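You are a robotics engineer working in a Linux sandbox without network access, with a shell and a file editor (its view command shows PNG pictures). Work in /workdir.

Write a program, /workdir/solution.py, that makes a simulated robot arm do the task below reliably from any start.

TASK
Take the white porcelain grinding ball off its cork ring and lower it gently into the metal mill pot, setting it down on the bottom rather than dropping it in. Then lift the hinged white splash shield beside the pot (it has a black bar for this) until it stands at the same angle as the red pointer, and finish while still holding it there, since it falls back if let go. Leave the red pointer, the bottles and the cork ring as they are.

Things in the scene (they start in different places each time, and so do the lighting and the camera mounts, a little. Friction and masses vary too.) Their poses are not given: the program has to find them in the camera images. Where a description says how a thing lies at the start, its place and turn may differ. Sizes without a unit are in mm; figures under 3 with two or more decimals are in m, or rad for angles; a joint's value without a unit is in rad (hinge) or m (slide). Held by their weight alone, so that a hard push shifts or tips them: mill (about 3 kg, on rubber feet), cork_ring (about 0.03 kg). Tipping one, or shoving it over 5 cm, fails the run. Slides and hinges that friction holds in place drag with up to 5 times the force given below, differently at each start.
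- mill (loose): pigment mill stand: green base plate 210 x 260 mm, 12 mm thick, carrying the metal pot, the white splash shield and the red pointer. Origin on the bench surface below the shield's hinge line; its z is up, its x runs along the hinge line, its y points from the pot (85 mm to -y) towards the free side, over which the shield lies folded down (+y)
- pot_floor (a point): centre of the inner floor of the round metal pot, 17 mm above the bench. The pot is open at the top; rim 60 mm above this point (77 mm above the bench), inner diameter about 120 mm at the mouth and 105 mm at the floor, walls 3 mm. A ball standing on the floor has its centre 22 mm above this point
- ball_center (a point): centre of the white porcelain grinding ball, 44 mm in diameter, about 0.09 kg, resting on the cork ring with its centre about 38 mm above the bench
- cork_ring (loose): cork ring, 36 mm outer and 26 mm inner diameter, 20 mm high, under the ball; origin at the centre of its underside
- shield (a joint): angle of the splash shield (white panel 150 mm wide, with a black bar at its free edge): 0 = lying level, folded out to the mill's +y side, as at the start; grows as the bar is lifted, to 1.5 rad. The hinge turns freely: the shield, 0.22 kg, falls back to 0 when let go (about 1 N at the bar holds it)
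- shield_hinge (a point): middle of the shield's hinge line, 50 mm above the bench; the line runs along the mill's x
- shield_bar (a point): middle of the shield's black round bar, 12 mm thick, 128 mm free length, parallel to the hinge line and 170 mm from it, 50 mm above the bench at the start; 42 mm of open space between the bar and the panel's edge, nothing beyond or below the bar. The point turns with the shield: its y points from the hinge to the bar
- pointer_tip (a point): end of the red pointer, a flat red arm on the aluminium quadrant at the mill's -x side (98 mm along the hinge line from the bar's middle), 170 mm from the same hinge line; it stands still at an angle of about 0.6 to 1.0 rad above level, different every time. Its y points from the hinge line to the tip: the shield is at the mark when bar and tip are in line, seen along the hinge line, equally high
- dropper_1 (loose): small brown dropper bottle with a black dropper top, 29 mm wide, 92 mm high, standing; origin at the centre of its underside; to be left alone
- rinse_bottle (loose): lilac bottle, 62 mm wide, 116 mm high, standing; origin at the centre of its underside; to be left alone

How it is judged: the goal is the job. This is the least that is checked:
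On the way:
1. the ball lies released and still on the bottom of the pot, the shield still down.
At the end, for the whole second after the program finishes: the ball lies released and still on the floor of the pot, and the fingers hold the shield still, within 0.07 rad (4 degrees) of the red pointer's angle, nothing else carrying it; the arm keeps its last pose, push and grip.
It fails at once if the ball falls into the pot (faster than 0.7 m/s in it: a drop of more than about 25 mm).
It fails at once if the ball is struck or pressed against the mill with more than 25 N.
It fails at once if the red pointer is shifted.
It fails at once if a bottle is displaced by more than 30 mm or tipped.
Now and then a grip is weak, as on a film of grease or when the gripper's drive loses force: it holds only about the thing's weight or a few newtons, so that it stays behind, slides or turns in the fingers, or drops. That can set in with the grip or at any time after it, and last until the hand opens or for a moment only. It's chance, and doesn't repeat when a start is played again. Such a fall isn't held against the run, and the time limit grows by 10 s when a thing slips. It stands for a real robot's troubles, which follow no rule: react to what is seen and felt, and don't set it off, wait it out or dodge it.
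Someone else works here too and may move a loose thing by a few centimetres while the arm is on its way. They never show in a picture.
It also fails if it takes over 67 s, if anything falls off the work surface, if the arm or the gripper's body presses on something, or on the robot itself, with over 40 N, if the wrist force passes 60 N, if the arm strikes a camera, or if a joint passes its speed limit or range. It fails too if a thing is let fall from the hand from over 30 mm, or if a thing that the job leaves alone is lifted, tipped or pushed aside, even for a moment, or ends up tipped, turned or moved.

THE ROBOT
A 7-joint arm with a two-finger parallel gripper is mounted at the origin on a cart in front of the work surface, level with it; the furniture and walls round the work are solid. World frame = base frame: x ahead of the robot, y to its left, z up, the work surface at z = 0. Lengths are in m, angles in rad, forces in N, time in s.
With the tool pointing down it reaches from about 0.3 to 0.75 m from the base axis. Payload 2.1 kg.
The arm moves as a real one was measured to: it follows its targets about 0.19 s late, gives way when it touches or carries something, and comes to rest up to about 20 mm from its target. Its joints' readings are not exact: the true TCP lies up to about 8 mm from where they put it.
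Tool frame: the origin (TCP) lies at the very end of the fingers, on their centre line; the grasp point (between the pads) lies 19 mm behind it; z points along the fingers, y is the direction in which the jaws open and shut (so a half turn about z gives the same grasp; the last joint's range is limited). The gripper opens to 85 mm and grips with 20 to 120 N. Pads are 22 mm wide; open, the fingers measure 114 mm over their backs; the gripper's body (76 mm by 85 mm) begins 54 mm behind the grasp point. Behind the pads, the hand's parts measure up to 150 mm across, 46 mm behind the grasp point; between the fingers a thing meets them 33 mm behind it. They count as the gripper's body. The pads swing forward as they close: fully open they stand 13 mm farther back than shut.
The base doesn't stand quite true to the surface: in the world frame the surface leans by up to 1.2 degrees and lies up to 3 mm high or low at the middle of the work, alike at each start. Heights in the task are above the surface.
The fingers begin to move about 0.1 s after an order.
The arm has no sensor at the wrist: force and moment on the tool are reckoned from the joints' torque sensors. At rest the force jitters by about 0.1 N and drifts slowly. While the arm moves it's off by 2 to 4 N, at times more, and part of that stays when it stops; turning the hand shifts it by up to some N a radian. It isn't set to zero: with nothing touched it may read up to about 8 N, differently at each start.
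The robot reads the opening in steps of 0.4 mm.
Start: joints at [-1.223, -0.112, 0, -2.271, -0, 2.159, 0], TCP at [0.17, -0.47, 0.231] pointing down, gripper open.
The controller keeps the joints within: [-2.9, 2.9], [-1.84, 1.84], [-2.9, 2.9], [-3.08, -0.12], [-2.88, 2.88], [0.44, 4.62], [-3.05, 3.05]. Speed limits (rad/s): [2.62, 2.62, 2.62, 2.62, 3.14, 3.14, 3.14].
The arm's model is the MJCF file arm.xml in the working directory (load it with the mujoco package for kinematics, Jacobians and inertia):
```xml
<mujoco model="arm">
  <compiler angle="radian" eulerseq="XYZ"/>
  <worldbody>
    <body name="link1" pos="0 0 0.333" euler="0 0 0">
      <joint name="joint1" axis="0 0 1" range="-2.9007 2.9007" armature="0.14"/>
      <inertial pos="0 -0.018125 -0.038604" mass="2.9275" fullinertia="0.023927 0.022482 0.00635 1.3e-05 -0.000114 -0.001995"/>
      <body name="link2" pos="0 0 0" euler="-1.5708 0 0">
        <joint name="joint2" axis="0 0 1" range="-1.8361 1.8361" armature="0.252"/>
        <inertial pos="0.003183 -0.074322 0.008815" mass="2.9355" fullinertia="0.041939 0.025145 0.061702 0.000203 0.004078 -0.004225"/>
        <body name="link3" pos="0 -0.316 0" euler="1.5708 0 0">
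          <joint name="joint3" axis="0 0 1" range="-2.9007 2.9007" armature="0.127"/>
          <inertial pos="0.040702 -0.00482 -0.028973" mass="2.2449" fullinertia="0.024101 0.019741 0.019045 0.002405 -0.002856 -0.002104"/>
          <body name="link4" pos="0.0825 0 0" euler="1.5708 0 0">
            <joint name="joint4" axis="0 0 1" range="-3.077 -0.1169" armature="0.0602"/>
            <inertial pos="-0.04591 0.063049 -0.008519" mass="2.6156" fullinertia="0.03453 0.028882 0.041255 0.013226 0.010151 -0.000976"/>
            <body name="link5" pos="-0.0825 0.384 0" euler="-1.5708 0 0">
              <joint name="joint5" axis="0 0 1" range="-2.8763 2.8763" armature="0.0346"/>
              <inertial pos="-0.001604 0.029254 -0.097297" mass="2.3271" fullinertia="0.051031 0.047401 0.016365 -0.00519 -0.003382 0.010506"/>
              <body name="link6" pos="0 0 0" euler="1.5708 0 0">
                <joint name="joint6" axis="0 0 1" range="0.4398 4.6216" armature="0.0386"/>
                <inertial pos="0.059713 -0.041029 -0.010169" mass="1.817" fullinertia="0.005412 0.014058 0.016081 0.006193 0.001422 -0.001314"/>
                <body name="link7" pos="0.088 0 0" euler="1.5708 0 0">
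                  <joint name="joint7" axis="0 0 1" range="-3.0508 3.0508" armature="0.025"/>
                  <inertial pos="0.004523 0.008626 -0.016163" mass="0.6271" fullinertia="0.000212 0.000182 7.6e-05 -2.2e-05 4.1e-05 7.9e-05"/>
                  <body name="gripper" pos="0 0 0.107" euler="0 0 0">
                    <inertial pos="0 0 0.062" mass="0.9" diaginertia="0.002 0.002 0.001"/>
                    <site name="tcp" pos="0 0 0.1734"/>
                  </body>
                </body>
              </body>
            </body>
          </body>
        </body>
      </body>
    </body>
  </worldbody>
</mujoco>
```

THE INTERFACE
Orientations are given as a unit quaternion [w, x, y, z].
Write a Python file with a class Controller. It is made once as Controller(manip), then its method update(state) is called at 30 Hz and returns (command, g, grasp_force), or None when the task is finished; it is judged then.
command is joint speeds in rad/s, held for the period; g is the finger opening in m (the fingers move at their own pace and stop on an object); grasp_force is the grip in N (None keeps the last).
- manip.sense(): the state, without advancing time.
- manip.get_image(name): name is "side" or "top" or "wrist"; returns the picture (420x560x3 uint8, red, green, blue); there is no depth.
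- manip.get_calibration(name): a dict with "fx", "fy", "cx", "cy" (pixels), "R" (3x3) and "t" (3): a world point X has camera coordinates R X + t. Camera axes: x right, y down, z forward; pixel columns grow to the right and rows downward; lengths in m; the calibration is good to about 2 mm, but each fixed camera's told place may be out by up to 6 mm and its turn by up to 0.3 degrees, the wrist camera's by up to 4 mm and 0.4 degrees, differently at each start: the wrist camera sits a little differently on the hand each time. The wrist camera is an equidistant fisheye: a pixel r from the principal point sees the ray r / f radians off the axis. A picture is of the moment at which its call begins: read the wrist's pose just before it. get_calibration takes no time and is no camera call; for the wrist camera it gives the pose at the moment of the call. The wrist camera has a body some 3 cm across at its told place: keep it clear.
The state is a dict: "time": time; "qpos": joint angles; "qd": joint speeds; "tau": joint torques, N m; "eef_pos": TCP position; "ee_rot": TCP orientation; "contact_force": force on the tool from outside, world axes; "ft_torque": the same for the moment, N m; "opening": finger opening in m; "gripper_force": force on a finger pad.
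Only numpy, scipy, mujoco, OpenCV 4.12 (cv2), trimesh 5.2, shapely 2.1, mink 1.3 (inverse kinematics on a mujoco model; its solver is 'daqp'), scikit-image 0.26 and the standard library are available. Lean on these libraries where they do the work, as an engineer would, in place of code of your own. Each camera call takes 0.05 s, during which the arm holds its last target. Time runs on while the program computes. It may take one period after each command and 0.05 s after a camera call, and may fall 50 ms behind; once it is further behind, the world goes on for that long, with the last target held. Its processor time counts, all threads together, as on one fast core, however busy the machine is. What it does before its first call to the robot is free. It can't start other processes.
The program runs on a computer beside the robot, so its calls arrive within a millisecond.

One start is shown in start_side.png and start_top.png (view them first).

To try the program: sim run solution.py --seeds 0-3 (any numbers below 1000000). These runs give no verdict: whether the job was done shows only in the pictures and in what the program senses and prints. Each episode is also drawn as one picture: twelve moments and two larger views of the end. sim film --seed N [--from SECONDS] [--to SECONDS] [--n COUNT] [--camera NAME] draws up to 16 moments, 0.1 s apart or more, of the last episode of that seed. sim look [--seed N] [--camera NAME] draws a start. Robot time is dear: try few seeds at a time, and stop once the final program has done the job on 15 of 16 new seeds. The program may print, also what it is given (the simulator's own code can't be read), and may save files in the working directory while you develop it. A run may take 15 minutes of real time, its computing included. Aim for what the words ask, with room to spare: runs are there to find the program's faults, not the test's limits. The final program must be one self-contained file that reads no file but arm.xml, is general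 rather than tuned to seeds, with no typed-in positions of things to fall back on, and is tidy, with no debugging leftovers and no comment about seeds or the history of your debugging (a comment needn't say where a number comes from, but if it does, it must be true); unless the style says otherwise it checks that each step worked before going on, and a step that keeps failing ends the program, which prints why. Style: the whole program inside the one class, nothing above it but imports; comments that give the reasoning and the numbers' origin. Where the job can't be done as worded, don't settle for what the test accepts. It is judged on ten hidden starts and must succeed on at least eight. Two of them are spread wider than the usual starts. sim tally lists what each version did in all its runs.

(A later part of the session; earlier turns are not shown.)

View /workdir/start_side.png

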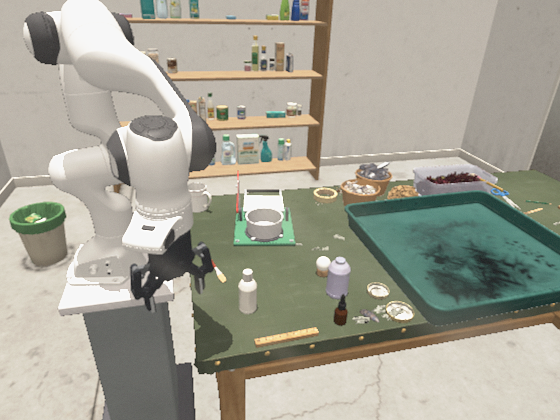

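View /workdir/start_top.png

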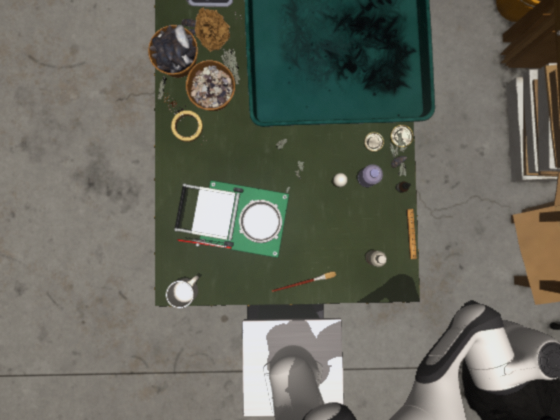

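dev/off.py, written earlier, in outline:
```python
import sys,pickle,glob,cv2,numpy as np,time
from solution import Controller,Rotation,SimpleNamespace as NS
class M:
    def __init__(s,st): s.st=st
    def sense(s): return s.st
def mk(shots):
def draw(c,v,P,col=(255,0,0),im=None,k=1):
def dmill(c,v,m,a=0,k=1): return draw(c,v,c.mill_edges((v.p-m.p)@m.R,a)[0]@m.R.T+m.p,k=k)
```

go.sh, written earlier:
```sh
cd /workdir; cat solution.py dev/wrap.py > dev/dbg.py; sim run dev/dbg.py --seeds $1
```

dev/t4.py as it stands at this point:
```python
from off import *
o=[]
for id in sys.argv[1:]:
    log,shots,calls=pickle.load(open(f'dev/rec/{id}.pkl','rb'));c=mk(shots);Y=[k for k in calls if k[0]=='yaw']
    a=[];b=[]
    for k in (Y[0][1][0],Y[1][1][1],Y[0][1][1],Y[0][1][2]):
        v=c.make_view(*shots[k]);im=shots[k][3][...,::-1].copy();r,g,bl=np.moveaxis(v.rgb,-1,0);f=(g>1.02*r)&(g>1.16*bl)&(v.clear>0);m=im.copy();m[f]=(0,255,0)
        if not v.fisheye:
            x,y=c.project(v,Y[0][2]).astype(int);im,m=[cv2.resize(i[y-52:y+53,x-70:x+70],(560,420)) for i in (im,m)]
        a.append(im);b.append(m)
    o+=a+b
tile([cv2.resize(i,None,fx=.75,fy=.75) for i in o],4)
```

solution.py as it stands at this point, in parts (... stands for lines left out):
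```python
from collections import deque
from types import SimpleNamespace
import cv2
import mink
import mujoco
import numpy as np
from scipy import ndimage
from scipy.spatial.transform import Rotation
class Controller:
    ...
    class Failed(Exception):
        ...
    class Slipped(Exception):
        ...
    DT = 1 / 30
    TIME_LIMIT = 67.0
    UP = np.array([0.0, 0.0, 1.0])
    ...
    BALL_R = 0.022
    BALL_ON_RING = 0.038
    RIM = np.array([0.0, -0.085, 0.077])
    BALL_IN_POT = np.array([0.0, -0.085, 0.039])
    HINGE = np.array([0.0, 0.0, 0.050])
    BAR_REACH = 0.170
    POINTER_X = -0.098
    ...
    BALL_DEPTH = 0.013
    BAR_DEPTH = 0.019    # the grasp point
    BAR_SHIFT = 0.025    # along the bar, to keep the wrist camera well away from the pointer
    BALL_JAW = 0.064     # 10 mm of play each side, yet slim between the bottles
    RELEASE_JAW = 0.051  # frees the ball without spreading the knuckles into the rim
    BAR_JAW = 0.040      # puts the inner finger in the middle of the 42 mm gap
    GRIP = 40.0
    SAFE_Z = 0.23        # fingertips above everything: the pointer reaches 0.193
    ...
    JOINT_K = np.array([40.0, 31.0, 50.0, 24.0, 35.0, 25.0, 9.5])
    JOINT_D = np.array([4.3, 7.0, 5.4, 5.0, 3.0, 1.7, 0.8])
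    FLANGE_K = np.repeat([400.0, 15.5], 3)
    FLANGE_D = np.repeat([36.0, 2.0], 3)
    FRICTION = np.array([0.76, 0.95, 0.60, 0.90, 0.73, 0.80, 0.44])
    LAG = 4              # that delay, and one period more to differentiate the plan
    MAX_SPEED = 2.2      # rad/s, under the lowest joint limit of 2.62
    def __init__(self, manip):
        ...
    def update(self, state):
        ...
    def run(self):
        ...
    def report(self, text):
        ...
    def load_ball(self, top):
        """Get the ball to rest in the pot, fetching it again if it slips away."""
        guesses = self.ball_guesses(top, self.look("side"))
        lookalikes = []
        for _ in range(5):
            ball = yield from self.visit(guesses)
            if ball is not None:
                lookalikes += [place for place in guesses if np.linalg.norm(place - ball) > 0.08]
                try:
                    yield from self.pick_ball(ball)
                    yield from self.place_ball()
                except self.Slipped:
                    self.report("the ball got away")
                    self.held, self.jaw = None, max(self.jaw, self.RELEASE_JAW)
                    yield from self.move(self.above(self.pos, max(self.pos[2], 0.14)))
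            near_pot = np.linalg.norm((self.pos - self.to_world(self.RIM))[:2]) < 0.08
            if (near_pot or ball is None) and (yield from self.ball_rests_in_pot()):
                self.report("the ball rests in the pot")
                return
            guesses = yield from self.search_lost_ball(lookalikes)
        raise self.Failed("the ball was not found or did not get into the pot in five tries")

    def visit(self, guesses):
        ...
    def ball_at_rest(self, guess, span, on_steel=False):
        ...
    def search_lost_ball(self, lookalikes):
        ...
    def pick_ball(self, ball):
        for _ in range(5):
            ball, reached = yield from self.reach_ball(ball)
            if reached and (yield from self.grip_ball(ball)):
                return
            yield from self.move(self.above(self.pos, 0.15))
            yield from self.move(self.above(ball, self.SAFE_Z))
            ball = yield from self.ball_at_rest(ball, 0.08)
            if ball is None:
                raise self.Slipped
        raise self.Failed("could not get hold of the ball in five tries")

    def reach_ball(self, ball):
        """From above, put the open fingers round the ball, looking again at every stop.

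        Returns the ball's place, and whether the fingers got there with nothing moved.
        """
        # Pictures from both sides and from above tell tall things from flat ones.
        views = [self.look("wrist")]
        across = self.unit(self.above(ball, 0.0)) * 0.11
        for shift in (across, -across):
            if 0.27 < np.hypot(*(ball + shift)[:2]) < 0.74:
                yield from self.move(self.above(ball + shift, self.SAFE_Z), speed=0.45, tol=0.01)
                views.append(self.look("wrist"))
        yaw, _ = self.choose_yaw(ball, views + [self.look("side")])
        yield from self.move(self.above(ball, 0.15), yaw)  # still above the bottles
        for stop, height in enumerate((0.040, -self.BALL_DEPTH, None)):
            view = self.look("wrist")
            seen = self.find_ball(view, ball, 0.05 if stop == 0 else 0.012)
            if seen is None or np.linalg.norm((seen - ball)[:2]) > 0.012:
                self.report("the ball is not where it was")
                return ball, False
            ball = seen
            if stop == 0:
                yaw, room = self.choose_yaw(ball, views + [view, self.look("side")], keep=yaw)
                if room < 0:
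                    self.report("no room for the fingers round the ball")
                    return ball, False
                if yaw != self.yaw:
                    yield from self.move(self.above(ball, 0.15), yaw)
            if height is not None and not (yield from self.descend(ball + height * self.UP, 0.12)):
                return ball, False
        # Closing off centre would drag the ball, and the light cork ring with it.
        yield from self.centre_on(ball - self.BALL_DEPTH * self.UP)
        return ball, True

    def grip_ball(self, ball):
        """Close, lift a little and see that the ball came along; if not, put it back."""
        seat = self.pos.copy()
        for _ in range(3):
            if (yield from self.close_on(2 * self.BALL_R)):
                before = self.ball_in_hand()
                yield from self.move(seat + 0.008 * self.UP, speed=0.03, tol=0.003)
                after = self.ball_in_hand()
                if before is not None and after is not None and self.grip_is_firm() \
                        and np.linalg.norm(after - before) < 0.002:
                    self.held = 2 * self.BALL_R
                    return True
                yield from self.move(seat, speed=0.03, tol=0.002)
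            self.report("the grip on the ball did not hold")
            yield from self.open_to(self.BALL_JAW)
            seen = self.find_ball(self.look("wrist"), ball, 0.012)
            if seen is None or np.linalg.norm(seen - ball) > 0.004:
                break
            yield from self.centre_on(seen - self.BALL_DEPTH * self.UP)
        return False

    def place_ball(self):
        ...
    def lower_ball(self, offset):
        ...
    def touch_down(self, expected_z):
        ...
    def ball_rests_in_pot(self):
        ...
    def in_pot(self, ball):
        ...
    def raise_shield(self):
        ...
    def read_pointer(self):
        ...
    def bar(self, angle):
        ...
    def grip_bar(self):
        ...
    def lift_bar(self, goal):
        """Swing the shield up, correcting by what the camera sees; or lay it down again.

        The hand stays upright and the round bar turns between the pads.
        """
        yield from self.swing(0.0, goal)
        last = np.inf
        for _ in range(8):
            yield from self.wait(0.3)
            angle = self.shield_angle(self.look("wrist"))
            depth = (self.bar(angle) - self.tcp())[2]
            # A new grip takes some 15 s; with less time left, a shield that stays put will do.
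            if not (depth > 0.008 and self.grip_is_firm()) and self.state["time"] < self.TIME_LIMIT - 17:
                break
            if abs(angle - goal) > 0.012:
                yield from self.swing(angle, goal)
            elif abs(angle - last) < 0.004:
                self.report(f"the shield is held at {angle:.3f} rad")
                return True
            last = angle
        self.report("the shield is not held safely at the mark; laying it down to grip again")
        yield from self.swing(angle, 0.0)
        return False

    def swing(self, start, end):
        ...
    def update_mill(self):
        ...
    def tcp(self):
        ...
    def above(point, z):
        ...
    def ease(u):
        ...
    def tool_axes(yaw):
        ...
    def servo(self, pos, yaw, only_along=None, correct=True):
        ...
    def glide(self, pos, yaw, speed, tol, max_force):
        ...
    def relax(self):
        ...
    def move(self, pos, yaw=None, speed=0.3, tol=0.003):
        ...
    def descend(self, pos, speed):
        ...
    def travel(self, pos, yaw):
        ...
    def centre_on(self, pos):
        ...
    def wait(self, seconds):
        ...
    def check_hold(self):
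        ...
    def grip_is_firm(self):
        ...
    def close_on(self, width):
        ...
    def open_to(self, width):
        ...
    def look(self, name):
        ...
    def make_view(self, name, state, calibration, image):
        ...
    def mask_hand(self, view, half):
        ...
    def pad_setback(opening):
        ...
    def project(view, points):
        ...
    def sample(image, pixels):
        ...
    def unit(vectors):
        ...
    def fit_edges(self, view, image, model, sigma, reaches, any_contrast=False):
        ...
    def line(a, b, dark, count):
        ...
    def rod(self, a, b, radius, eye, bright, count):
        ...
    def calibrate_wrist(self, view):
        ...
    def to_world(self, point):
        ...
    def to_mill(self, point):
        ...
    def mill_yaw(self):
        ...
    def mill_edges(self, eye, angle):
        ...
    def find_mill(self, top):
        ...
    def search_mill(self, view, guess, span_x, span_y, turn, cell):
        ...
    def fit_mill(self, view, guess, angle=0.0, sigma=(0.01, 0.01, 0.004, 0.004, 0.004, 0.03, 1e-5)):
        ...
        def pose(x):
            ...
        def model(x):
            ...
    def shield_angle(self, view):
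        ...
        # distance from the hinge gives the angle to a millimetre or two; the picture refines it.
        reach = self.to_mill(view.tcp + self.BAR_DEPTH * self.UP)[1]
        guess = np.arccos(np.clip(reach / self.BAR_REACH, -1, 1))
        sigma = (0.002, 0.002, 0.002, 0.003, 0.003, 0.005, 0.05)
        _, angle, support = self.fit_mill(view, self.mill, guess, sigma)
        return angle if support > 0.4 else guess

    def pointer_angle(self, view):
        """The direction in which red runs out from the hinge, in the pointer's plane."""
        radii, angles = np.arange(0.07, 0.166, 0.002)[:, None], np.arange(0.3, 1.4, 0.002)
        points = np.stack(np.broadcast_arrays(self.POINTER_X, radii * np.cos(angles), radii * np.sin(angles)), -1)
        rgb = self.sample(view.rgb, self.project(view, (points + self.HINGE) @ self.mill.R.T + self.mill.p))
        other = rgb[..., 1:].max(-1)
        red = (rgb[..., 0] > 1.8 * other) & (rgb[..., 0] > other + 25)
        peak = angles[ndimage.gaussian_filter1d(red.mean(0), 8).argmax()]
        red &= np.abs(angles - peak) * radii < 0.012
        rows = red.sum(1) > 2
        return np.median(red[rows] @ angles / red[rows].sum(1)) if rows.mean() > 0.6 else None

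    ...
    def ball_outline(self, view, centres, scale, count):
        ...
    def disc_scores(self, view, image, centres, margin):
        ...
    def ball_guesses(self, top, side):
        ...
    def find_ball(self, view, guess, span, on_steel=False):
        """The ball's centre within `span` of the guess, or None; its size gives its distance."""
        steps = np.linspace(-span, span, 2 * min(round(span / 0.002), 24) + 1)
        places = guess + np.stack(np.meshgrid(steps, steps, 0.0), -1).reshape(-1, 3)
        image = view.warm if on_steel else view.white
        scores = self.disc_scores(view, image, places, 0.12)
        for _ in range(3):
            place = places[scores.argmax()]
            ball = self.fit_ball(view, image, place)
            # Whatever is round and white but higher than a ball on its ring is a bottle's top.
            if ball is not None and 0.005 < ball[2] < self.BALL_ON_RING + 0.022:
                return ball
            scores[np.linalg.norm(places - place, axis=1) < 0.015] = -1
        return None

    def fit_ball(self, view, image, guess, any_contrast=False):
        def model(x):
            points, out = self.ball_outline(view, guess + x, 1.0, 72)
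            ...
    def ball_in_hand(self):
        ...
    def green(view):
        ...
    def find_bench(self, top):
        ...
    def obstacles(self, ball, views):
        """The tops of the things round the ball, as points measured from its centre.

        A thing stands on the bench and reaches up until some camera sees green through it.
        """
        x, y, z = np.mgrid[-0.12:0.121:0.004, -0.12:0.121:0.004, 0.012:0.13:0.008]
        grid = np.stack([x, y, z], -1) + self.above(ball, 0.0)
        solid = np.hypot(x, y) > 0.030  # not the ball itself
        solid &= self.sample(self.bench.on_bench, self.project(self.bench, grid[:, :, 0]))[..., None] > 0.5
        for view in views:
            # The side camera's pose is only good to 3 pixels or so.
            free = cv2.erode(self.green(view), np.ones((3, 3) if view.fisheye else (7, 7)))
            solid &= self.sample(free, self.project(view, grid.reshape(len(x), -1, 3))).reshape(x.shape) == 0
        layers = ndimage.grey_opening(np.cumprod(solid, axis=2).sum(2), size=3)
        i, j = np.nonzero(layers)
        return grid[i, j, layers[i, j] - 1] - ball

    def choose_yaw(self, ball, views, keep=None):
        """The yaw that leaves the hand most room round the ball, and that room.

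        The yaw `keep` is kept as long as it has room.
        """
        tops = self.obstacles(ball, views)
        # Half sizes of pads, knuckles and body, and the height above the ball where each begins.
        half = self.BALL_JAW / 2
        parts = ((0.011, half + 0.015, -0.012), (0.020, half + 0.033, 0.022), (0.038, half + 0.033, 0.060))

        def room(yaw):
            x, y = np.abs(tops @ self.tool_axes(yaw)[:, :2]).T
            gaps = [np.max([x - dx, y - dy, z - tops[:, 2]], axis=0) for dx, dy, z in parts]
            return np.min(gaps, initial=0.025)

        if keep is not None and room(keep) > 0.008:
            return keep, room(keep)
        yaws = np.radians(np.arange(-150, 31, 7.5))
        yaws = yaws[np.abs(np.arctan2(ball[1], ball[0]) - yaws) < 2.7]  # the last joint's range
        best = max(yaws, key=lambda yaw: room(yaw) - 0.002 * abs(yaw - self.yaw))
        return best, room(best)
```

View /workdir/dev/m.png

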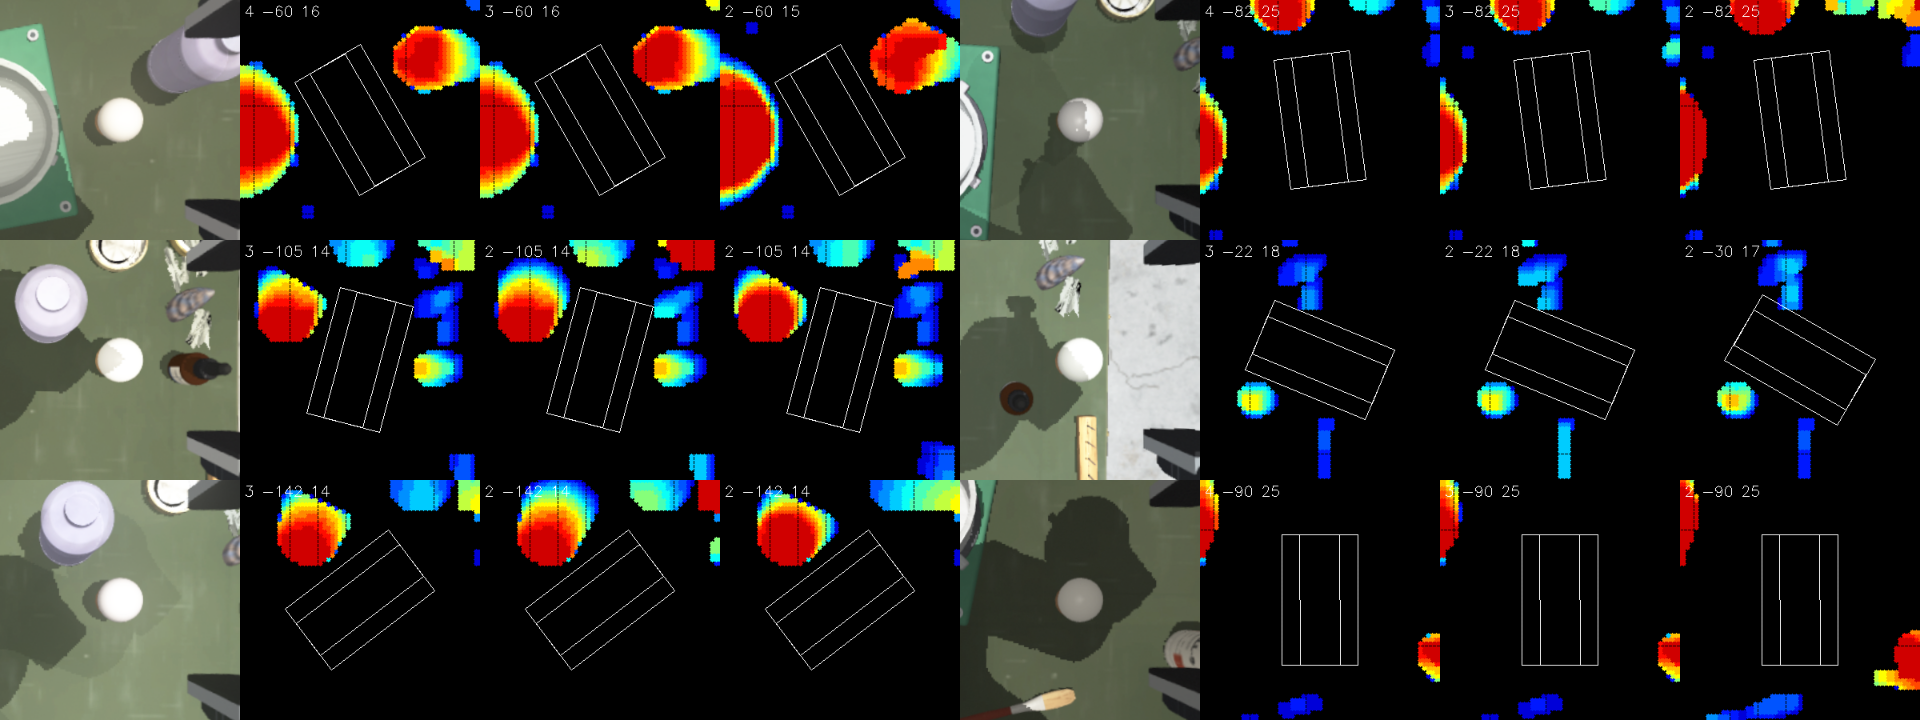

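```bash
cd /workdir; python - <<'E'
s=open('solution.py').read()
def R(a,b):
    global s
    assert s.count(a)==1,(s.count(a),a)
    s=s.replace(a,b)
def B(a,b,new):
    global s
    i=s.index(a);j=s.index(b,i) if b else len(s);s=s[:i]+new+s[j:]
R('''        for _ in range(5):
            ball, reached = yield from self.reach_ball(ball)
            if reached and (yield from self.grip_ball(ball)):
                return
''','''        for attempt in range(5):
            seen = yield from self.reach_ball(ball, wary=attempt == 0)
            if seen is not None and (yield from self.grip_ball(seen)):
                return
''')
B("    def reach_ball","    def grip_ball",'''    def reach_ball(self, ball, wary):
        """From above, put the open fingers round the ball, looking again at every stop.

        Returns the ball's place, or None if something has moved or is in the way.
        """
        # A second picture, from 11 cm aside, tells tall things from flat ones.
        overhead = self.look("wrist")
        aside = self.unit(self.above(ball, 0.0)) * (-0.11 if np.hypot(*ball[:2]) > 0.42 else 0.11)
        yield from self.move(self.above(ball + aside, self.SAFE_Z), speed=0.45, tol=0.01)
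        tops = self.obstacles(ball, [overhead, self.look("wrist")])
        yaw = self.choose_yaw(ball, tops)
        if self.room(tops, yaw) < -0.005:  # obstacles are drawn about that much too large
            self.report("no room for the fingers round the ball")
            return None
        yield from self.move(self.above(ball, 0.15), yaw)  # still above the bottles

        # A bottle may have been moved meanwhile. This quick check can give a false alarm, so
        # it only sends the hand up once for a proper look.
        view = self.look("wrist")
        if wary and self.room(self.obstacles(ball, [view, self.look("side")]), yaw) < 0.003:
            self.report("something may have come close to the ball")
            return None
        for height in (0.040, -self.BALL_DEPTH, None):
            seen = self.find_ball(view, ball, 0.012)
            if seen is None or np.linalg.norm((seen - ball)[:2]) > 0.008:
                self.report("the ball is not where it was")
                return None
            ball = seen
            if height is not None:
                if not (yield from self.descend(ball + height * self.UP, 0.12)):
                    return None
                view = self.look("wrist")
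        # Closing off centre would drag the ball, and the light cork ring with it.
        yield from self.centre_on(ball - self.BALL_DEPTH * self.UP)
        return ball

''')
B("    def choose_yaw",None,'''    def room(self, tops, yaw):
        """The gap between the hand at the ball and the nearest obstacle; 25 mm is plenty."""
        # Half sizes of pads, knuckles and body, and the height above the ball where each begins.
        half = self.BALL_JAW / 2
        parts = ((0.011, half + 0.015, -0.012), (0.020, half + 0.033, 0.022), (0.038, half + 0.033, 0.060))
        x, y = np.abs(tops @ self.tool_axes(yaw)[:, :2]).T
        return np.min([np.max([x - dx, y - dy, z - tops[:, 2]], axis=0) for dx, dy, z in parts], initial=0.025)

    def choose_yaw(self, ball, tops):
        """The yaw that leaves the hand most room; of equally good ones, the nearest."""
        yaws = np.radians(np.arange(-150, 31, 7.5))
        yaws = yaws[np.abs(np.arctan2(ball[1], ball[0]) - yaws) < 2.7]  # the last joint's range
        return max(yaws, key=lambda yaw: self.room(tops, yaw) - 0.002 * abs(yaw - self.yaw))
''')
R('''        for view in views:
            # The side''','''        # Pictures from above cannot tell how high the wide pot is, but that is known.
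        from_rim = grid - self.to_world(self.RIM)
        solid &= (np.hypot(from_rim[..., 0], from_rim[..., 1]) > 0.075) | (from_rim[..., 2] < 0.004)
        for view in views:
            # The side''')
open('solution.py','w').write(s)
w=open('dev/wrap.py').read()
a=w.index("    def choose_yaw");b=w.index("    def pointer_angle")
w=w[:a]+'''    def obstacles(s,b,vs):
        r=super().obstacles(b,vs);y=s.choose_yaw(b,r);s.calls.append(('yaw',[v.k for v in vs],b,r));s.P('yaw',round(np.degrees(y)),round(s.room(r,y)*1e3),'now',round(s.room(r,s.yaw)*1e3));return r
'''+w[b:]
open('dev/wrap.py','w').write(w)
E
bash dev/go.sh 1,10,12,15
```

```text
seed 1: ran (36.54 s, 0.17 s of it while the program computed)
  peaks (forces smoothed over 0.04 s; joint_speed as a share of its limit): {'wrist_N': 8.37, 'joint_speed': 0.47}
  printed:
       [2.6] ball 3 [ 582.5 -152.4   29.9] 1.0
       [2.9] ball 4 [ 582.5 -152.5   29.5] 1.0
       [3.8] yaw -60 15 now -6
       [4.9] yaw -53 13 now 13
       [4.9] ball 7 [ 582.2 -150.1   31.1] 1.0
       [6.3] ball 9 [ 581.6 -148.1   32.5] 1.0
       [7.3] ball 10 [ 581.2 -146.8   33.1] 1.0
       [7.3] close err [-0.   0.2 -0.1]
       [8.2] inhand [ -1.4   0.1 -13.1] 1.0 41.9 40
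       [8.9] inhand [-1.2  0.1 -8.7] 1.0 41.9 42
     10.5 s  the grip on the ball did not hold
       [10.8] ball 13 [ 581.1 -146.9   33.2] 1.0
       [11.5] close err [ 0.2 -0.4 -0.4]
       [12.3] inhand [  1.3   0.  -13.4] 1.0 41.9 40
       [13.0] inhand [  1.3   0.1 -13.3] 1.0 41.9 41
       [15.5] mill 16 [554.5  64.6   0.2] [-0.2 -0.  10.9] -0.0 0.79
       [15.5] inhand [  1.3   0.  -13.4] 1.0 41.9 41
       [16.9] mill 18 [554.1  65.3  -0.3] [-0.4 -0.1 11. ] -0.0 0.92
       [20.2] touch True -1.9 [ 0.4 -0.   0.3]
       [22.2] mill 19 [554.5  64.6  -0.4] [-0.5 -0.1 10.9] -0.0 0.93
       [22.2] ball 20 [572.3 -20.5  36.4] 1.0
       [22.5] ball 21 [572.4 -20.5  36.3] 1.0
     22.5 s  the ball rests in the pot
       [24.1] mill 22 [556.1  62.5   0.7] [-0.5 -0.1 10.8] 0.0 0.92
       [24.1] pointer 0.688
       [24.7] mill 23 [556.4  63.    1.2] [-0.4 -0.1 10.9] 0.0 0.92
       [24.7] pointer 0.686
     24.7 s  the pointer stands at 0.687 rad
       [26.6] mill 24 [556.4  63.8   3.3] [-0.2 -0.1 10.6] 0.0 0.92
       [27.5] mill 25 [555.6  65.3   3.1] [ 0.  -0.2 10.9] 0.0 0.78
       [28.3] mill 26 [554.8  66.5   3.2] [ 0.3 -0.3 11.1] 0.0 0.87
       [29.4] close err [ 0.1 -0.  -0.1]
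       [33.4] kin angle 0.67 depth 17.4 39 [-1.3  4.5 -3. ]
       [33.4] mill 27 [555.5  66.2   4.3] [ 0.4 -0.4 10.9] 0.671 0.74
       [34.7] kin angle 0.695 depth 17.0 39 [-0.8  4.  -2.9]
       [34.7] mill 28 [555.5  66.1   4.3] [ 0.4 -0.4 10.9] 0.694 0.78
       [35.1] kin angle 0.695 depth 17.0 39 [-0.9  3.8 -3. ]
       [35.1] mill 29 [555.5  66.1   4.3] [ 0.4 -0.4 10.9] 0.694 0.77
     35.1 s  the shield is held at 0.694 rad
    rec 597266
seed 10: ran (33.24 s, 0.23 s of it while the program computed)
  peaks (forces smoothed over 0.04 s; joint_speed as a share of its limit): {'wrist_N': 4.18, 'joint_speed': 0.47}
  printed:
       [2.4] ball 3 [ 593.1 -284.8   29.5] 1.0
       [2.8] ball 4 [ 593.1 -284.8   29.6] 1.0
       [3.7] yaw -105 14 now 6
       [4.8] yaw -105 12 now 12
       [4.8] ball 7 [ 593.4 -282.7   29.9] 1.0
       [6.2] ball 9 [ 593.6 -280.9   30.2] 1.0
       [7.2] ball 10 [ 593.7 -279.8   30.6] 1.0
       [7.2] close err [ 0.   0.3 -0.1]
       [8.0] inhand [ -1.2   0.1 -12.8] 1.0 41.9 40
       [8.9] inhand [ -1.1   0.1 -12.7] 1.0 41.9 41
       [12.4] mill 13 [527.9  70.    0.8] [-0.2  0.  -9.2] -0.0 0.85
       [12.5] inhand [ -1.    0.1 -12.7] 0.98 41.9 41
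       [13.7] mill 15 [527.6  70.7   0.1] [-0.3 -0.  -9.2] 0.0 0.93
       [17.0] touch True -2.2 [ 0.4 -0.   0.1]
       [18.9] mill 16 [527.8  70.1  -0. ] [-0.3 -0.  -9.2] 0.0 0.95
       [18.9] ball 17 [516.  -15.5  35.5] 1.0
       [19.3] ball 18 [516.  -15.4  35.6] 1.0
     19.3 s  the ball rests in the pot
       [20.8] mill 19 [529.2  68.1   0.8] [-0.3  0.  -9.3] 0.0 0.97
       [20.8] pointer 0.662
       [21.5] mill 20 [529.5  68.4   0.9] [-0.1  0.1 -9.3] 0.0 0.93
       [21.5] pointer 0.659
     21.5 s  the pointer stands at 0.661 rad
       [23.3] mill 21 [529.4  68.5   3. ] [ 0.1  0.  -9.5] 0.0 0.89
       [24.2] mill 22 [528.7  69.9   2.6] [ 0.3 -0.1 -9.2] 0.0 0.88
       [25.0] mill 23 [528.1  71.1   2.6] [ 0.4 -0.2 -9.1] 0.0 0.97
       [26.1] close err [ 0.2  0.  -0.1]
       [30.1] kin angle 0.644 depth 17.0 39 [ 0.1  3.  -0.1]
       [30.1] mill 24 [529.   70.8   3.8] [ 0.4 -0.3 -9.2] 0.646 0.76
       [31.4] kin angle 0.657 depth 17.0 39 [-0.9  4.4 -0. ]
       [31.4] mill 25 [529.   70.8   3.9] [ 0.4 -0.3 -9.2] 0.659 0.77
       [31.8] kin angle 0.657 depth 17.0 39 [-1.1  4.5 -0.1]
       [31.8] mill 26 [529.   70.8   3.9] [ 0.4 -0.3 -9.2] 0.659 0.77
     31.8 s  the shield is held at 0.659 rad
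    rec 485983
seed 12: ran (35.13 s, 0.21 s of it while the program computed)
  peaks (forces smoothed over 0.04 s; joint_speed as a share of its limit): {'wrist_N': 4.37, 'joint_speed': 0.56}
  printed:
       [2.1] ball 3 [ 556.8 -385.8   27. ] 1.0
       [2.4] ball 4 [ 556.9 -385.9   26.6] 1.0
       [3.3] yaw -22 18 now 5
       [4.8] yaw -30 17 now 14
       [4.8] ball 7 [ 557.8 -383.8   27.5] 1.0
       [6.3] ball 9 [ 557.8 -381.7   28.5] 1.0
       [7.3] ball 10 [ 557.7 -380.4   29. ] 0.96
       [7.6] close err [0.3 0.2 0.5]
       [8.4] inhand [ -0.4  -0.  -13.2] 0.98 41.9 40
       [9.1] inhand [ -0.2  -0.  -13. ] 0.79 41.9 41
       [14.4] mill 13 [561.5 207.8   3.3] [-0.2 -0.  -8.7] -0.0 0.84
       [14.4] inhand [  0.    0.  -12.9] 1.0 41.9 41
       [15.7] mill 15 [560.9 208.2   3. ] [-0.4 -0.1 -8.7] -0.0 0.9
       [18.8] touch True -2.5 [0.1 0.  0. ]
       [20.7] mill 16 [561.3 207.9   2.7] [-0.4 -0.1 -8.7] 0.0 0.95
       [20.7] ball 17 [549.7 122.1  37.1] 1.0
       [21.0] ball 18 [549.7 122.1  37.2] 1.0
     21.0 s  the ball rests in the pot
       [22.6] mill 19 [562.9 206.1   3.2] [-0.4 -0.  -8.8] 0.0 0.96
       [22.6] pointer 0.714
       [23.2] mill 20 [562.9 206.5   3.7] [-0.2  0.  -8.8] 0.0 0.94
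       [23.2] pointer 0.708
     23.2 s  the pointer stands at 0.711 rad
       [25.1] mill 21 [562.  206.7   5.5] [-0.  -0.1 -9. ] 0.0 0.87
       [26.0] mill 22 [561.4 207.9   5.2] [ 0.2 -0.2 -8.7] 0.0 0.86
       [26.8] mill 23 [560.4 208.9   5.7] [ 0.3 -0.1 -8.6] 0.0 0.88
       [27.9] close err [ 0.1 -0.1 -0.1]
       [32.0] kin angle 0.694 depth 17.3 39 [-0.2  4.1 -3.9]
       [32.0] mill 24 [561.6 208.8   6.6] [ 0.3 -0.2 -8.8] 0.698 0.7
       [33.3] kin angle 0.705 depth 17.3 39 [ 0.3  4.3 -5.1]
       [33.3] mill 25 [561.7 208.7   6.8] [ 0.3 -0.3 -8.8] 0.709 0.69
       [33.7] kin angle 0.705 depth 17.3 39 [ 0.2  4.3 -5.3]
       [33.7] mill 26 [561.7 208.7   6.8] [ 0.3 -0.3 -8.8] 0.709 0.69
     33.7 s  the shield is held at 0.709 rad
    rec 379195
seed 15: ran (32.72 s, 0.19 s of it while the program computed)
  peaks (forces smoothed over 0.04 s; joint_speed as a share of its limit): {'wrist_N': 5.07, 'joint_speed': 0.55}
  printed:
       [2.5] ball 3 [ 598.6 -227.1   25.9] 1.0
       [2.9] ball 4 [ 598.6 -227.1   26. ] 1.0
       [3.8] yaw -142 14 now -13
       [5.0] yaw -150 10 now 9
       [5.0] ball 7 [ 597.6 -223.3   28.5] 1.0
       [6.5] ball 9 [ 598.2 -221.2   30.5] 1.0
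       [7.4] ball 10 [ 598.4 -219.9   31.3] 1.0
       [7.4] close err [ 0.2  0.1 -0.1]
       [8.3] inhand [ -1.2   0.  -13.6] 1.0 41.9 40
       [9.2] inhand [ -0.8  -0.1 -13.2] 0.89 41.9 41
       [12.7] mill 13 [526.8 126.4   1.8] [ -0.3   0.  -12. ] -0.0 0.82
       [12.8] inhand [ -1.3  -0.  -13.8] 1.0 41.9 41
       [14.1] mill 15 [526.4 127.1   1.1] [ -0.4   0.  -12. ] -0.0 0.93
       [17.4] touch True -2.0 [0.5 0.  0.2]
       [19.3] mill 16 [526.7 126.4   1.1] [ -0.5   0.  -12.1] -0.0 0.95
       [19.3] ball 17 [511.   40.8  35. ] 0.74
       [19.7] ball 18 [511.   40.9  35.2] 0.78
     19.7 s  the ball rests in the pot
       [21.2] mill 19 [527.9 123.8   1.7] [ -0.6   0.1 -12.1] 0.0 0.96
       [21.2] pointer 0.824
       [21.9] mill 20 [528.1 124.    2.1] [ -0.4   0.1 -12.1] 0.0 0.95
       [21.9] pointer 0.82
     21.9 s  the pointer stands at 0.822 rad
       [23.7] mill 21 [528.7 125.3   3.8] [ -0.1  -0.  -12.3] 0.0 0.83
       [24.6] mill 22 [527.4 126.7   3.9] [  0.1  -0.1 -12.1] 0.0 0.81
       [25.4] mill 23 [526.4 127.8   4.5] [  0.3  -0.  -11.8] 0.0 0.77
       [26.5] close err [ 0.2 -0.1 -0.1]
       [30.9] kin angle 0.804 depth 17.4 39 [-3.3  2.4 -1. ]
       [30.9] mill 24 [527.4 127.8   6. ] [  0.3  -0.1 -12.2] 0.81 0.6
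       [31.3] kin angle 0.804 depth 17.4 39 [-3.2  2.5 -1. ]
       [31.3] mill 25 [527.4 127.8   6. ] [  0.3  -0.1 -12.2] 0.81 0.6
     31.3 s  the shield is held at 0.810 rad
    rec 678514
seed 1 drawn, picture: /workdir/pics/film_38_1.png
seed 10 drawn, picture: /workdir/pics/film_38_10.png
seed 12 drawn, picture: /workdir/pics/film_38_12.png
seed 15 drawn, picture: /workdir/pics/film_38_15.png
4 run
```

```bash
cd /workdir; python - <<'E'
s=open('solution.py').read()
def R(a,b):
    global s
    assert s.count(a)==1,(s.count(a),a)
    s=s.replace(a,b)
def B(a,b,new):
    global s
    i=s.index(a);j=s.index(b,i) if b else len(s);s=s[:i]+new+s[j:]
B("        seat = self.pos.copy()",'            self.report("the grip on the ball',
'''        for _ in range(3):
            seat = self.pos.copy()
            if (yield from self.close_on(2 * self.BALL_R)):
                before = self.ball_in_hand()
                yield from self.move(seat + 0.008 * self.UP, speed=0.03, tol=0.002)
                after = self.ball_in_hand()
                slid = 0.0 if before is None or after is None else max(before[2] - after[2], 0.0)
                self.held = 2 * self.BALL_R
                if slid < 0.002 and self.grip_is_firm():
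                    return True
                self.held = None
                yield from self.descend(seat + min(slid, 0.008) * self.UP, 0.03)
''')
R('''                self.held = 2 * self.BALL_R
                if slid < 0.002 and self.grip_is_firm():
                    return True
                self.held = None
''','''                if slid < 0.002 and self.grip_is_firm():
                    self.held = 2 * self.BALL_R
                    return True
''')
R("abs(angle - goal) > 0.012","abs(angle - goal) > 0.01")
open('solution.py','w').write(s)
E
cat > dev/inj.py <<'E'
Dbg=Controller
class Controller(Dbg):
    t1=t2=None
    def update(s,st):
        r=super().update(st)
        if r is None: return r
        t=st['time'];d=np.linalg.norm((s.tcp()-s.to_world(s.RIM))[:2])
        mode=s.id%3
        if s.t1 is None and s.held==0.044 and s.tcp()[2]>0.1 and d<(0.5,0.17,0.11)[mode]: s.t1=t;s.P('INJECT ball',mode,d)
        if s.t2 is None and s.held==0.012 and s.tcp()[2]>0.06: s.t2=t;s.P('INJECT bar')
        if s.t1 and t<s.t1+.3: return r[0],.047,r[2]
        if s.t2 and t<s.t2+.4: return r[0],.02,r[2]
        return r
E
cat solution.py dev/wrap.py dev/inj.py > dev/dbg3.py; sim run dev/dbg3.py --seeds 2,4,7,8 | grep -vE "\] (mill|kin|pointer|close|inhand)"
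```

```text
seed 2: ran (34.28 s, 0.23 s of it while the program computed)
  peaks (forces smoothed over 0.04 s; joint_speed as a share of its limit): {'wrist_N': 3.8, 'joint_speed': 0.47}
  printed:
       [2.3] ball 3 [ 554.9 -279.5   26.2] 1.0
       [2.6] ball 4 [ 554.9 -279.6   26. ] 1.0
       [3.6] yaw -105 24 now 11
       [4.6] yaw -105 24 now 24
       [4.6] ball 7 [ 554.6 -277.6   27.6] 1.0
       [6.1] ball 9 [ 554.2 -275.6   29.2] 1.0
       [7.1] ball 10 [ 554.  -274.2   30.6] 0.92
       [11.4] INJECT ball 2 0.10266909817524994
     11.9 s  the ball got away
       [12.6] ball 14 [493.2  47.9  36.8] 1.0
       [12.9] ball 15 [489.6  45.3  36.7] 1.0
       [13.2] ball 16 [488.2  44.4  36.8] 1.0
       [13.6] ball 17 [488.2  44.3  36.6] 1.0
     13.6 s  the ball rests in the pot
     15.7 s  the pointer stands at 0.769 rad
       [22.4] INJECT bar
     22.9 s  the bar slipped out of the fingers
     32.8 s  the shield is held at 0.775 rad
    rec 713366
seed 4: ran (61.83 s, 0.44 s of it while the program computed)
  peaks (forces smoothed over 0.04 s; joint_speed as a share of its limit): {'wrist_N': 1.91, 'joint_speed': 0.5}
  printed:
       [2.3] ball 3 [ 490.5 -156.6   28.7] 1.0
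       [2.6] ball 4 [ 490.5 -156.7   28.1] 1.0
       [3.5] yaw -90 25 now 25
       [4.6] yaw -90 25 now 25
       [4.6] ball 7 [ 490.1 -154.1   31.3] 1.0
       [6.0] ball 9 [ 489.9 -152.2   32.3] 1.0
       [6.9] ball 10 [ 489.7 -150.9   33. ] 1.0
       [10.4] INJECT ball 2 0.10692563173076654
     10.9 s  the ball got away
       [11.6] ball 14 None 0.46
       [11.9] ball 15 None 0.11
       [13.1] ball 17 None 0.57
       [13.4] ball 18 None 0.58
       [20.2] ball 25 None 0.33
       [20.6] ball 26 None 0.35
       [22.9] ball 28 None 0.51
       [23.2] ball 29 None 0.51
       [24.3] ball 31 None 0.58
       [24.7] ball 32 None 0.6
       [31.0] ball 37 None 0.33
       [31.4] ball 38 None 0.33
       [33.7] ball 40 None 0.53
       [34.0] ball 41 None 0.54
       [35.1] ball 43 None 0.6
       [35.5] ball 44 None 0.58
       [41.8] ball 49 None 0.36
       [42.2] ball 50 None 0.33
       [44.5] ball 52 None 0.53
       [44.8] ball 53 None 0.51
       [45.9] ball 55 None 0.57
       [46.3] ball 56 None 0.58
       [52.8] ball 61 None 0.33
       [53.1] ball 62 None 0.33
       [55.4] ball 64 None 0.51
       [55.7] ball 65 None 0.54
       [56.9] ball 67 None 0.6
       [57.2] ball 68 None 0.58
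    Stopped at 60.3 s: the ball was not found or did not get into the pot in five tries
    rec 629456
seed 7: ran (37.56 s, 0.24 s of it while the program computed)
  peaks (forces smoothed over 0.04 s; joint_speed as a share of its limit): {'wrist_N': 3.81, 'joint_speed': 0.47}
  printed:
       [2.4] ball 3 [ 458.6 -120.9   31.8] 1.0
       [2.7] ball 4 [ 458.6 -120.9   31.7] 1.0
       [3.9] yaw -90 25 now 25
       [5.0] yaw -105 25 now 22
       [5.0] ball 7 [ 458.1 -118.6   32.7] 1.0
       [6.4] ball 9 [ 457.6 -116.7   33.4] 1.0
       [7.3] ball 10 [ 457.2 -115.5   33.8] 1.0
      9.7 s  the grip on the ball did not hold
       [10.0] ball 13 [ 457.4 -115.5   33.8] 1.0
       [13.8] INJECT ball 2 0.10807916727291335
     14.3 s  the ball got away
       [15.0] ball 17 [530.1  23.2  36.4] 1.0
       [15.3] ball 18 [521.   14.9  36.5] 1.0
       [15.6] ball 19 [516.6  10.2  36.7] 1.0
       [15.9] ball 20 [518.4  10.   36.5] 1.0
       [16.2] ball 21 [518.5  10.   36.6] 1.0
     16.2 s  the ball rests in the pot
     18.4 s  the pointer stands at 0.857 rad
       [25.1] INJECT bar
     25.7 s  the bar slipped out of the fingers
     36.1 s  the shield is held at 0.852 rad
    rec 371984
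seed 8: ran (34.62 s, 0.23 s of it while the program computed)
  peaks (forces smoothed over 0.04 s; joint_speed as a share of its limit): {'wrist_N': 4.49, 'joint_speed': 0.47}
  printed:
       [2.0] ball 3 [ 484.7 -291.2   27.4] 1.0
       [2.3] ball 4 [ 484.8 -291.2   27.7] 1.0
       [3.3] yaw -90 25 now 25
       [4.3] yaw -135 23 now 14
       [4.3] ball 7 [ 484.5 -289.    28.9] 1.0
       [5.8] ball 9 [ 484.3 -287.    30. ] 1.0
       [6.8] ball 10 [ 484.1 -285.8   30.6] 1.0
       [11.5] INJECT ball 2 0.10591189436601026
     11.9 s  the ball got away
       [12.7] ball 14 [531.5  93.8  35.5] 1.0
       [13.0] ball 15 [536.   97.1  35.9] 1.0
       [13.3] ball 16 [538.5  95.5  35.8] 1.0
       [13.6] ball 17 [538.9  95.3  36. ] 1.0
     13.6 s  the ball rests in the pot
     15.8 s  the pointer stands at 0.853 rad
       [22.4] INJECT bar
     23.1 s  the bar slipped out of the fingers
     33.2 s  the shield is held at 0.846 rad
    rec 583706
seed 2 drawn, picture: /workdir/pics/film_42_2.png
seed 4 drawn, picture: /workdir/pics/film_42_4.png
seed 7 drawn, picture: /workdir/pics/film_42_7.png
seed 8 drawn, picture: /workdir/pics/film_42_8.png
4 run
```

View /workdir/pics/film_42_4.png

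```bash
cd /workdir; sim film --seed 4 --from 10.3 --to 14.5 --n 12 --camera side
```

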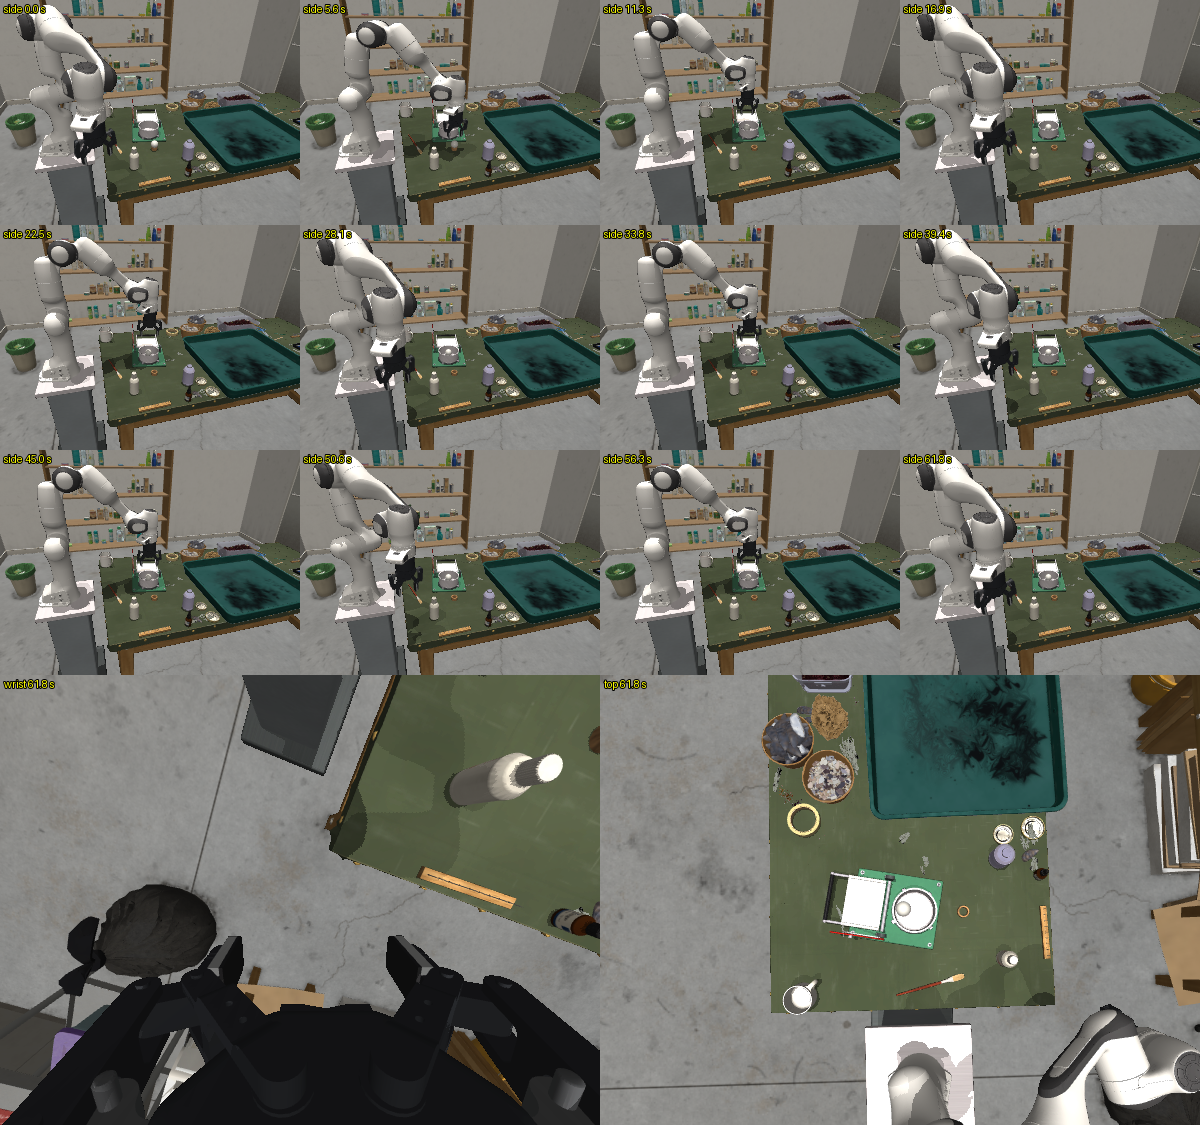

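```text
picture: /workdir/pics/part_0_4.png
```

```bash
cd /workdir; cat > dev/t6.py <<'E'
from off import *
o=[]
for id,ks in ((629456,(14,17,43)),(678514,(17,)),(410308,(18,))):
  log,shots,calls=pickle.load(open(f'dev/rec/{id}.pkl','rb'));c=mk(shots)
  for k in ks:
    v=c.make_view(*shots[k]);o.append(np.vstack([shots[k][3][50:350,140:440,::-1],np.repeat(np.clip(v.warm[50:350,140:440,None]*1.2,0,255),3,2).astype(np.uint8)]));print(shots[k][3][170:220:6,285].T)
tile(o,5)
E
python dev/t6.py
```

View /workdir/dev/m.png

```text
[[156 123 115 122 160 161 161 161 160]
 [155 123 115 120 157 156 157 157 157]
 [151 121 113 120 158 158 159 159 158]]
[[164 164 164 164 164 163 163 162 203]
 [160 160 161 160 160 159 159 157 199]
 [162 162 162 162 162 161 161 159 201]]
[[165 165 163 164 163 162 161 162 204]
 [161 160 160 160 159 158 158 158 199]
 [163 162 161 162 161 160 160 160 202]]
[[153 153 129 126 140 151 185 232 235]
 [149 149 127 122 136 146 178 227 232]
 [150 150 127 120 134 144 175 224 228]]
[[124 123 123 130 136 167 198 223 237]
 [125 125 123 127 132 162 192 218 233]
 [121 120 119 123 128 156 186 211 228]]
```

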